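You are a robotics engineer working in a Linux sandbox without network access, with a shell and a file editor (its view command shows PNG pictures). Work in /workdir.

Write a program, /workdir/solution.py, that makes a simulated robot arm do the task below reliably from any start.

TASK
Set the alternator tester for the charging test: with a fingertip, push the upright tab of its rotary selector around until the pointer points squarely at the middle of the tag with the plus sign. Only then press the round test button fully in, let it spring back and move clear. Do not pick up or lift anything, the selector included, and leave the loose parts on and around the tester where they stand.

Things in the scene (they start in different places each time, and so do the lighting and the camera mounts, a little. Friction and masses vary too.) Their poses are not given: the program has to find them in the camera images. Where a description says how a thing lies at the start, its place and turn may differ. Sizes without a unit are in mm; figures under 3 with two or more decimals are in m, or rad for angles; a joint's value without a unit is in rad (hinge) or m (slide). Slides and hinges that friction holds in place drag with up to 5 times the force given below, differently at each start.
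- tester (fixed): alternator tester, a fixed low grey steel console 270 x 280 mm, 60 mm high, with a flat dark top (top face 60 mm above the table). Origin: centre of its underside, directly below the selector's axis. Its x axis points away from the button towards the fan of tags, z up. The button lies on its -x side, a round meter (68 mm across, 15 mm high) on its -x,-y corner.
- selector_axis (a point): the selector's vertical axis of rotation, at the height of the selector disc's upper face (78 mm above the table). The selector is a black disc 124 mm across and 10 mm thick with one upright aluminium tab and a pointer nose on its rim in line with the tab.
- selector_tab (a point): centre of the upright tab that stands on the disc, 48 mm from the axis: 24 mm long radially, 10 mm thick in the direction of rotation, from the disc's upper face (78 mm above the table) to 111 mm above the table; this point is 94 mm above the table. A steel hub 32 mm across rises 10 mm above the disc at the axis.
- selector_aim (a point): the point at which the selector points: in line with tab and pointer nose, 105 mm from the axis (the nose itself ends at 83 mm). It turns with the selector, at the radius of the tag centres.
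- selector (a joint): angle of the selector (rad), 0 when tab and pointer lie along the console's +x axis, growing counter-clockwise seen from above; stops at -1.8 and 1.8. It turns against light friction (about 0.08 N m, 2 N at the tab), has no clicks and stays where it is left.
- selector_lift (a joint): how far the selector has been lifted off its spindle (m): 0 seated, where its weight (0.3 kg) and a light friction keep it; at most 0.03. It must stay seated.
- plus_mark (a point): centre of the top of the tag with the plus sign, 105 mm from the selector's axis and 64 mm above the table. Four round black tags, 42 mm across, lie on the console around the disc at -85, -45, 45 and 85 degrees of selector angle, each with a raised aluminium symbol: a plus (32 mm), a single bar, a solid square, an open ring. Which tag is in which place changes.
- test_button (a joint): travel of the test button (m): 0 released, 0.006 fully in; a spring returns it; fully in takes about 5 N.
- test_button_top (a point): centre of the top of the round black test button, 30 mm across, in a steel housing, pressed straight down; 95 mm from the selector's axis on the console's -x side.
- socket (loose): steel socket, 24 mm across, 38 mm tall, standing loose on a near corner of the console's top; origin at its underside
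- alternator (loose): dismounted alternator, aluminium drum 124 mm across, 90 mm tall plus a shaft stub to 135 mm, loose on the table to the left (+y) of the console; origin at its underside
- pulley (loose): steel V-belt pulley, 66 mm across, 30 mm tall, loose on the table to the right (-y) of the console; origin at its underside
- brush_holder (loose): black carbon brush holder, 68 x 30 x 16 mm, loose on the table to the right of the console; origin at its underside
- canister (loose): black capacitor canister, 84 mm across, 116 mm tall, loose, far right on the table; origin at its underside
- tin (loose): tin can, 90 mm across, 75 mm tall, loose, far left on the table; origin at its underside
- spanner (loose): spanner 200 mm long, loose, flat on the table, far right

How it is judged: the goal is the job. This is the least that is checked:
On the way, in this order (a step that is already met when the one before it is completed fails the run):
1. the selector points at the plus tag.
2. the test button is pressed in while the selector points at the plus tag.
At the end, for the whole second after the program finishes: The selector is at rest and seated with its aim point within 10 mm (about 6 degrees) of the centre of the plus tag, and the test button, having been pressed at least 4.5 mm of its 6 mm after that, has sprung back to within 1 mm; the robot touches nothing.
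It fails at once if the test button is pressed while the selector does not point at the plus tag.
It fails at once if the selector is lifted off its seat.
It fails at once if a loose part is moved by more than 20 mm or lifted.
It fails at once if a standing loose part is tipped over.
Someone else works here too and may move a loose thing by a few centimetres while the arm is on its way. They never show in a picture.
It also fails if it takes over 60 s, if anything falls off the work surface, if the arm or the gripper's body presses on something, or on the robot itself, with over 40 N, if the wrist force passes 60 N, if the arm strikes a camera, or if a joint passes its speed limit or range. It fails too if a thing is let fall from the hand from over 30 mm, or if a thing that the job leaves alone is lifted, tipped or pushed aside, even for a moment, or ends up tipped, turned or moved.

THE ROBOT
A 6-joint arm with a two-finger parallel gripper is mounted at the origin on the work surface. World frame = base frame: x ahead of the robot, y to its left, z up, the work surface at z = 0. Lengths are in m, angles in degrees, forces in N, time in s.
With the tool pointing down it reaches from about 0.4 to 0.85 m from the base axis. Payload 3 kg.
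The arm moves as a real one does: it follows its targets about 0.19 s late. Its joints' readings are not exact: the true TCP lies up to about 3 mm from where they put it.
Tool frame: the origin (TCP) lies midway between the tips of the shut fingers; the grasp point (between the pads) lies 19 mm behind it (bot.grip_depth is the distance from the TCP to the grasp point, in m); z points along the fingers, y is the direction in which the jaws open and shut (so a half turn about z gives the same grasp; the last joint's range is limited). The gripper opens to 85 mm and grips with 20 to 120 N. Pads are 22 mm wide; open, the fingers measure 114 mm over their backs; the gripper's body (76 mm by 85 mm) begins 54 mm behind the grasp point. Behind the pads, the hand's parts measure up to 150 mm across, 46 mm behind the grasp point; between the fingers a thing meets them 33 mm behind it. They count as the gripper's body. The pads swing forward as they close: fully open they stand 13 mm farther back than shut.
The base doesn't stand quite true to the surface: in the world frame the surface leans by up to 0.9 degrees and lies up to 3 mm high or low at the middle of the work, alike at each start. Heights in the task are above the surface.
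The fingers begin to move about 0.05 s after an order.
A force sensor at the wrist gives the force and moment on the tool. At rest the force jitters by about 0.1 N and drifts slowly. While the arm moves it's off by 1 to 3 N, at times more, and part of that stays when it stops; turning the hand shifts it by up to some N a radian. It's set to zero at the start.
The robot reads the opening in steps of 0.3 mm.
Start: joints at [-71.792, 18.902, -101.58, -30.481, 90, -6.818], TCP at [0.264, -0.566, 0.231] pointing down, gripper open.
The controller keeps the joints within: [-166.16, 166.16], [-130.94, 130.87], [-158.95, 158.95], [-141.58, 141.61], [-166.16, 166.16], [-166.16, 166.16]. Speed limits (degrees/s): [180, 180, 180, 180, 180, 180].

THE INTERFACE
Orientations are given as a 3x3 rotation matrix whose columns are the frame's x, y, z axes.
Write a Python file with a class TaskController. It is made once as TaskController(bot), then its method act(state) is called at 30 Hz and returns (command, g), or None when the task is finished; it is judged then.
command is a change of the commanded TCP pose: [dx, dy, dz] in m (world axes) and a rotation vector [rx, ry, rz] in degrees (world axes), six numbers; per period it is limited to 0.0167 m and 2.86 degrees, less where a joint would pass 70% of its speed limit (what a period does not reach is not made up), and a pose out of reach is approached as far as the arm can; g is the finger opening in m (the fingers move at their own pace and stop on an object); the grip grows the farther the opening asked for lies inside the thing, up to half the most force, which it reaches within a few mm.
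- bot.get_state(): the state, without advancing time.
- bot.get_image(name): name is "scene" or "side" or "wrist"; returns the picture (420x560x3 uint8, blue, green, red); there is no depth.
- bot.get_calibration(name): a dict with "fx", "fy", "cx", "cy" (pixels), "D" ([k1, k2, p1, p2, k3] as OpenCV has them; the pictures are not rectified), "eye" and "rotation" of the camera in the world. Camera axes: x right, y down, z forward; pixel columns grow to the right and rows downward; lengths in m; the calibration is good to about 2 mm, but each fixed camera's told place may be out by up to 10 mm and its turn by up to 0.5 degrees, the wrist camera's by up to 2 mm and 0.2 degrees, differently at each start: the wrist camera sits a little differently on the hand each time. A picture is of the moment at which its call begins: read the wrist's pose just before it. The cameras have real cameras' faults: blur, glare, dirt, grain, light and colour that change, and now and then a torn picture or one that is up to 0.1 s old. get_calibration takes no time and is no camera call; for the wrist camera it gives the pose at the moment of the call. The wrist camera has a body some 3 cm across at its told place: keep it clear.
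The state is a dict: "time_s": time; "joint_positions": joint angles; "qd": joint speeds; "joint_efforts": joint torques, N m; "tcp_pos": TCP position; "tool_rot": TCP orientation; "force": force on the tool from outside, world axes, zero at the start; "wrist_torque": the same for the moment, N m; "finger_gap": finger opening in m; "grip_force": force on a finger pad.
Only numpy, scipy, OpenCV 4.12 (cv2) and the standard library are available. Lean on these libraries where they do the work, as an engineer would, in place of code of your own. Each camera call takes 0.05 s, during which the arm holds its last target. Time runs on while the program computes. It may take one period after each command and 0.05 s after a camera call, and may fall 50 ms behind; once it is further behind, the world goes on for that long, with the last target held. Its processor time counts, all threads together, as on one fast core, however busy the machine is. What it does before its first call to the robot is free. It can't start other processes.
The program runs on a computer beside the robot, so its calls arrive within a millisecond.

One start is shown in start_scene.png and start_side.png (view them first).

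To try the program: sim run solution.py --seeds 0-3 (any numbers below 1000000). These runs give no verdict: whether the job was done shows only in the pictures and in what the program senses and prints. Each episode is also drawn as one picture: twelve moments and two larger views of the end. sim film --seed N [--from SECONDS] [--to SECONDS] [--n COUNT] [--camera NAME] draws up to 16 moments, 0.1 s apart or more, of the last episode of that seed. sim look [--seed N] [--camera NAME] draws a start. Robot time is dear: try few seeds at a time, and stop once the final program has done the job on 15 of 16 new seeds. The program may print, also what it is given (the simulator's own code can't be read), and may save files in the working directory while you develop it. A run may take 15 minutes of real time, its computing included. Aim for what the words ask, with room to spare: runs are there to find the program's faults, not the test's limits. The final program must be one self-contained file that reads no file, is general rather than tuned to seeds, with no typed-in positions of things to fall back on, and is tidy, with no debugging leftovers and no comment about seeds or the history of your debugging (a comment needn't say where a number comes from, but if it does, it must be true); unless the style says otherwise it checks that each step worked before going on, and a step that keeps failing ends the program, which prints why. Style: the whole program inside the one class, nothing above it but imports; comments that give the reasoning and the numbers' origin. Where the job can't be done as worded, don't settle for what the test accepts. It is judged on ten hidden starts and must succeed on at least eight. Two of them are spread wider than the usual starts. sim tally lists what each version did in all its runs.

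View /workdir/start_scene.png

View /workdir/start_side.png

```bash
cd /workdir; ls -la; sim --help; sim run --help; sim look --help; sim film --help; nproc
```

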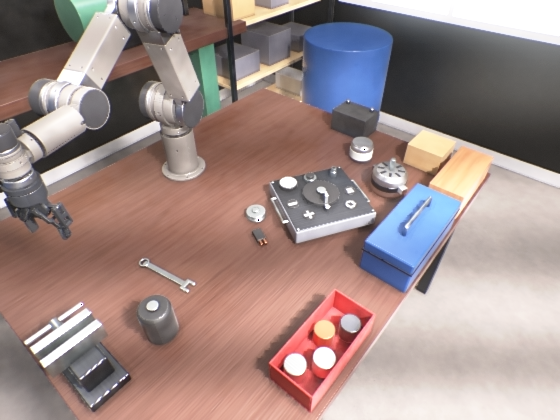

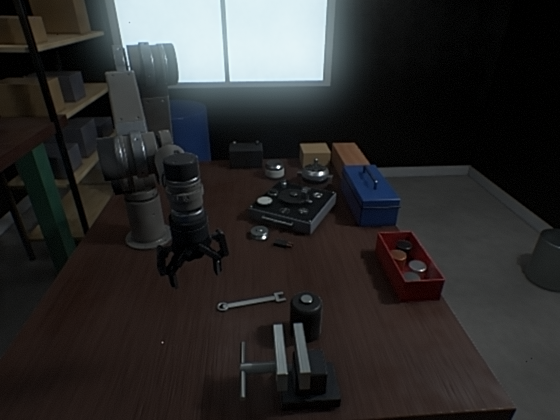

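```text
total 592
drwxr-xr-x  3 agent agent   4096 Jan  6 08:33 .
drwxr-xr-x 23 root  root    4096 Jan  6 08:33 ..
drwxr-xr-x  2 agent agent   4096 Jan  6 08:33 pics
-rw-r--r--  1 agent agent 316627 Jan  1  1970 start_scene.png
-rw-r--r--  1 agent agent 272746 Jan  1  1970 start_side.png
usage: sim [-h] {run,look,film,tally} ...

positional arguments:
  {run,look,film,tally}

options:
  -h, --help            show this help message and exit
usage: sim run [-h] [--seeds SEEDS] [--film] program

positional arguments:
  program

options:
  -h, --help     show this help message and exit
  --seeds SEEDS
  --film
usage: sim look [-h] [--seed SEED] [--camera CAMERA]

options:
  -h, --help       show this help message and exit
  --seed SEED
  --camera CAMERA
usage: sim film [-h] [--seed SEED] [--from START] [--to STOP] [--n N]
                [--camera CAMERA]

options:
  -h, --help       show this help message and exit
  --seed SEED
  --from START
  --to STOP
  --n N
  --camera CAMERA
4
```

```bash
cd /workdir; for s in 1 2 3 4 5 6; do sim look --seed $s --camera scene; done; sim look --seed 1 --camera wrist; ls pics
cat > probe.py <<'E'
import numpy as np, cv2
class TaskController:
    def __init__(s,bot):
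        s.bot=bot
        np.set_printoptions(precision=4,suppress=True)
        print(bot.get_state(), bot.grip_depth)
        for n in ("scene","side","wrist"): print(n,bot.get_calibration(n))
    def act(s,st): return None
E
sim run probe.py --seeds 1; which python python3; python3 -c "import cv2,scipy;print(cv2.__version__,scipy.__version__)"
```

```text
picture: /workdir/pics/look_1.png
picture: /workdir/pics/look_2.png
picture: /workdir/pics/look_3.png
picture: /workdir/pics/look_4.png
picture: /workdir/pics/look_5.png
picture: /workdir/pics/look_6.png
picture: /workdir/pics/look_7.png
look_1.png
look_2.png
look_3.png
look_4.png
look_5.png
look_6.png
look_7.png
seed 1: ran (1.3 s)
  peaks (forces smoothed over 0.04 s; joint_speed as a share of its limit): {'wrist_N': 0.02, 'joint_speed': 0.0}
  printed:
    {'time_s': 0.0, 'joint_positions': array([ -71.7988,   18.9298, -101.6014,  -30.4626,   90.0002,   -6.8181]), 'qd': array([-0.0227, -0.0024, -0.0627, -0.0164,  0.0385,  0.0322]), 'joint_efforts': array([  0.2578, -49.7433,  22.923 ,  -5.6807,   0.061 ,   0.0603]), 'tcp_pos': array([ 0.2642, -0.5661,  0.2307]), 'tool_rot': array([[ 0.4229, -0.9062, -0.0004],
           [-0.9062, -0.4229,  0.0011],
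           [-0.0012, -0.0001, -1.    ]]), 'force': array([0., 0., 0.]), 'wrist_torque': array([0.0146, 0.0097, 0.0055]), 'grip_force': 0.0, 'finger_gap': 0.085525} 0.0187
    scene {'fx': 379.93375, 'fy': 379.435, 'cx': 279.43, 'cy': 208.17, 'D': array([-0.0513,  0.063 , -0.0003,  0.0013, -0.0217]), 'eye': array([ 1.0707, -0.6721,  0.9117]), 'rotation': array([[ 0.777 ,  0.4275, -0.4621],
           [ 0.6292, -0.5496,  0.5496],
           [-0.0191, -0.7178, -0.696 ]])}
    side {'fx': 381.5233333333333, 'fy': 381.5233333333333, 'cx': 279.5, 'cy': 209.5, 'D': array([-0.05,  0.06,  0.  ,  0.  ,  0.  ]), 'eye': array([ 0.411 , -1.2302,  0.8142]), 'rotation': array([[ 0.9982, -0.0337,  0.0492],
           [-0.0595, -0.5033,  0.8621],
           [-0.0043, -0.8635, -0.5044]])}
    wrist {'fx': 402.78875, 'fy': 402.70125, 'cx': 281.285, 'cy': 206.9975, 'D': array([ 0.007 , -0.0472, -0.0008,  0.0008,  0.0321]), 'eye': array([ 0.2761, -0.6345,  0.3728]), 'rotation': array([[-0.9065, -0.4067, -0.1133],
           [-0.4222,  0.8733,  0.2431],
           [ 0.0001,  0.2682, -0.9634]])}
1 run
/bin/python
/bin/python3
4.12.0 1.16.1
```

```bash
cd /workdir; python3 -c "
import cv2,numpy as np
im=[cv2.imread(f'pics/look_{i}.png') for i in range(1,7)]
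print(im[0].shape)
cv2.imwrite('m.png',np.vstack([np.hstack(im[:3]),np.hstack(im[3:])]))"
```

View /workdir/m.png

View /workdir/pics/look_7.png

```text
(420, 560, 3)
```

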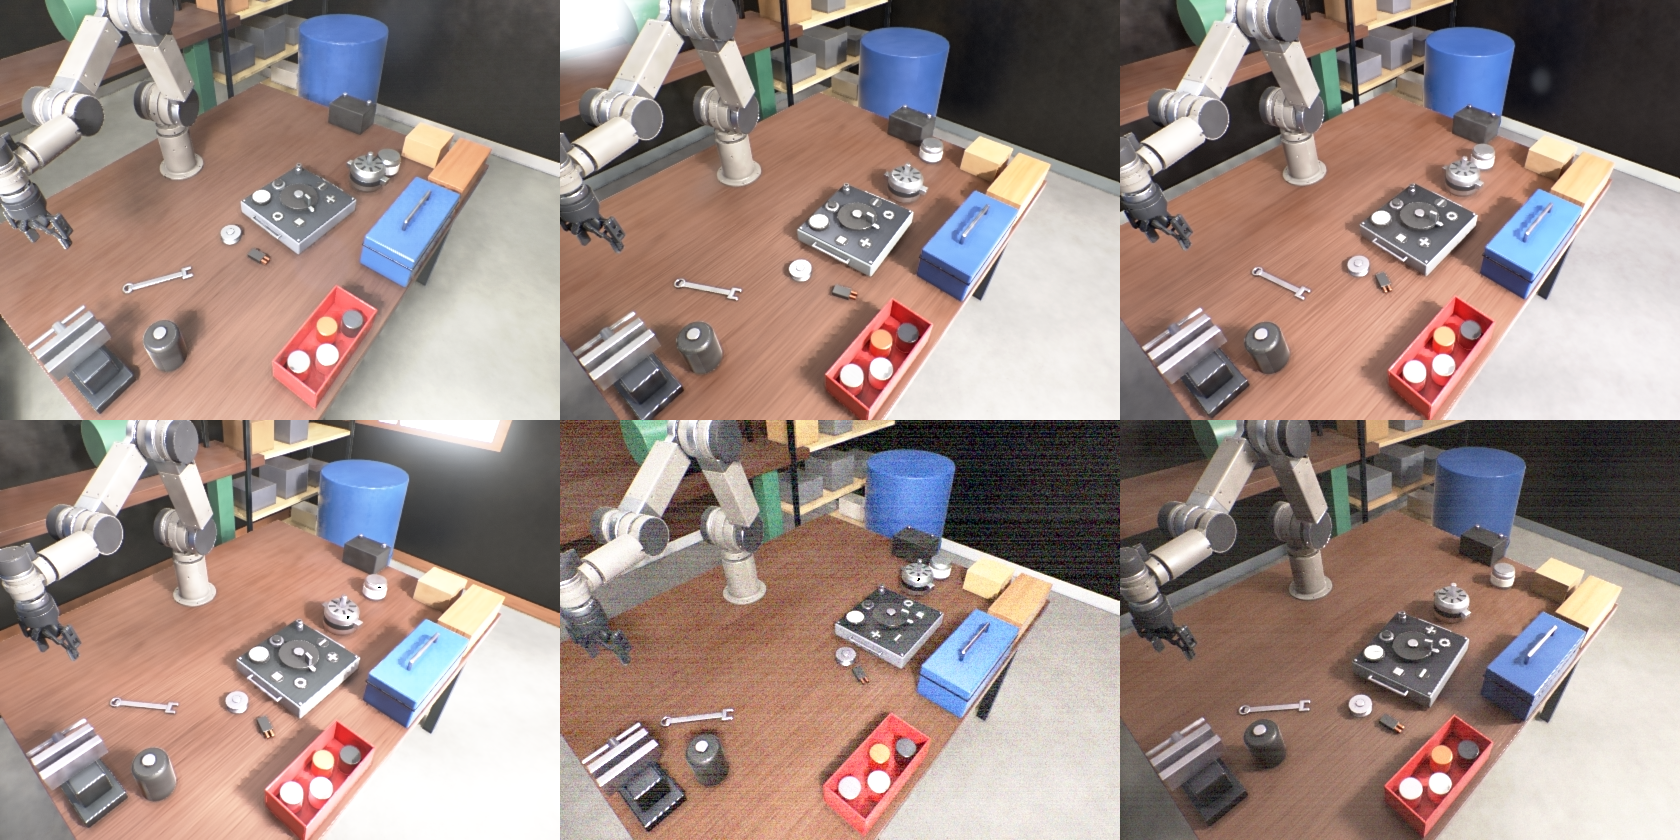

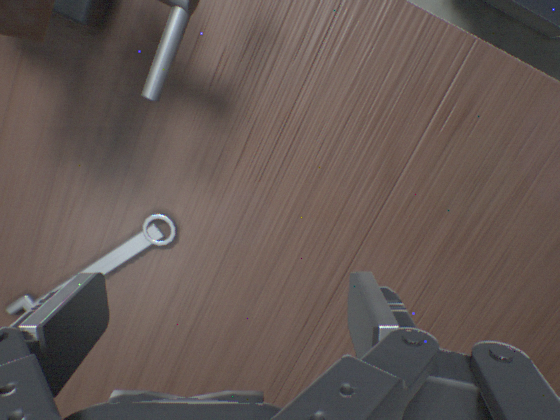

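```bash
cd /workdir; mkdir -p data; cat > probe.py <<'E'
import numpy as np, cv2, pickle, time, os
from scipy.spatial.transform import Rotation as Ro
class TaskController:
    def __init__(s,bot):
        s.bot=bot; st=bot.get_state(); s.p=st['tcp_pos'].copy(); s.R=st['tool_rot'].copy(); s.rec=[]; s.gen=s.run()
    def snap(s,n,k=1):
        for i in range(k):
            c=s.bot.get_calibration(n); st=s.bot.get_state(); s.rec.append((n,c,s.bot.get_image(n),st))
    def move(s,p,R,T):
        p0=s.p.copy(); R0=s.R.copy(); rv=Ro.from_matrix(R@R0.T).as_rotvec(); n=int(T*30)
        for i in range(1,n+1):
            u=i/n; u=u*u*(3-2*u); q=p0+(np.array(p)-p0)*u; Q=Ro.from_rotvec(rv*u).as_matrix()@R0
            c=np.r_[q-s.p,Ro.from_matrix(Q@s.R.T).as_rotvec(degrees=True)]; s.p=q; s.R=Q
            yield c,0.0
        for i in range(15): yield np.zeros(6),0.0
        st=s.bot.get_state(); print(st['time_s'],st['tcp_pos']-s.p,st['joint_positions'].round(1),st['force'].round(2),st['finger_gap'])
    def run(s):
        s.snap('scene',3); s.snap('side',1)
        R=np.diag([1.,-1,-1])
        yield from s.move([0.53,0.08,0.30],R,3); s.snap('wrist',3)
        yield from s.move([0.55,0.08,0.20],R,1); s.snap('wrist',3)
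        pickle.dump(s.rec,open('data/p_%d.pkl'%len(os.listdir('data')),'wb'))
    def act(s,st): return next(s.gen,None)
E
for i in 1 5 6; do sim run probe.py --seeds $i; done; ls data
python3 -c "
import pickle,cv2,numpy as np
rows=[]
for i in range(3):
    r=pickle.load(open(f'data/p_{i}.pkl','rb')); rows.append(np.hstack([r[4][2],r[7][2]]))
cv2.imwrite('m.png',np.vstack(rows))"
```

View /workdir/m.png

```text
seed 1: ran (6.8 s)
  peaks (forces smoothed over 0.04 s; joint_speed as a share of its limit): {'wrist_N': 0.98, 'joint_speed': 0.23}
  printed:
    3.7 [ 9.46768995e-05 -2.42264408e-04  5.89798621e-04] [   0.6    0.6 -109.9  -20.6   90.     0.6] [ 0.41  0.81 -0.11] 0.0
    5.35 [2.42860108e-04 5.22011016e-05 8.19091870e-04] [   0.6   12.3 -117.6  -39.9   90.     0.6] [0.36 0.9  0.03] 0.0
seed 1 drawn, picture: /workdir/pics/film_2_1.png
1 run
seed 5: ran (6.8 s)
  peaks (forces smoothed over 0.04 s; joint_speed as a share of its limit): {'wrist_N': 0.99, 'joint_speed': 0.23}
  printed:
    3.7 [ 9.42799856e-05 -2.42507511e-04  5.87522751e-04] [   0.6    0.6 -109.9  -20.6   90.     0.6] [-0.23 -0.43 -0.14] 0.0
    5.35 [2.42659020e-04 5.22189144e-05 8.18404847e-04] [   0.6   12.3 -117.6  -39.9   90.     0.6] [-0.15 -0.34  0.08] 0.0
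seed 5 drawn, picture: /workdir/pics/film_3_5.png
1 run
seed 6: ran (6.8 s)
  peaks (forces smoothed over 0.04 s; joint_speed as a share of its limit): {'wrist_N': 0.98, 'joint_speed': 0.23}
  printed:
    3.7 [ 9.59375761e-05 -2.43626347e-04  5.89125237e-04] [   0.6    0.6 -109.9  -20.6   90.     0.6] [-0.77  0.03 -0.09] 0.0
    5.35 [2.44385127e-04 5.28105635e-05 8.19173629e-04] [   0.6   12.3 -117.6  -39.9   90.     0.6] [-0.88 -0.19 -0.04] 0.0
seed 6 drawn, picture: /workdir/pics/film_4_6.png
1 run
p_0.pkl
p_1.pkl
p_2.pkl
```

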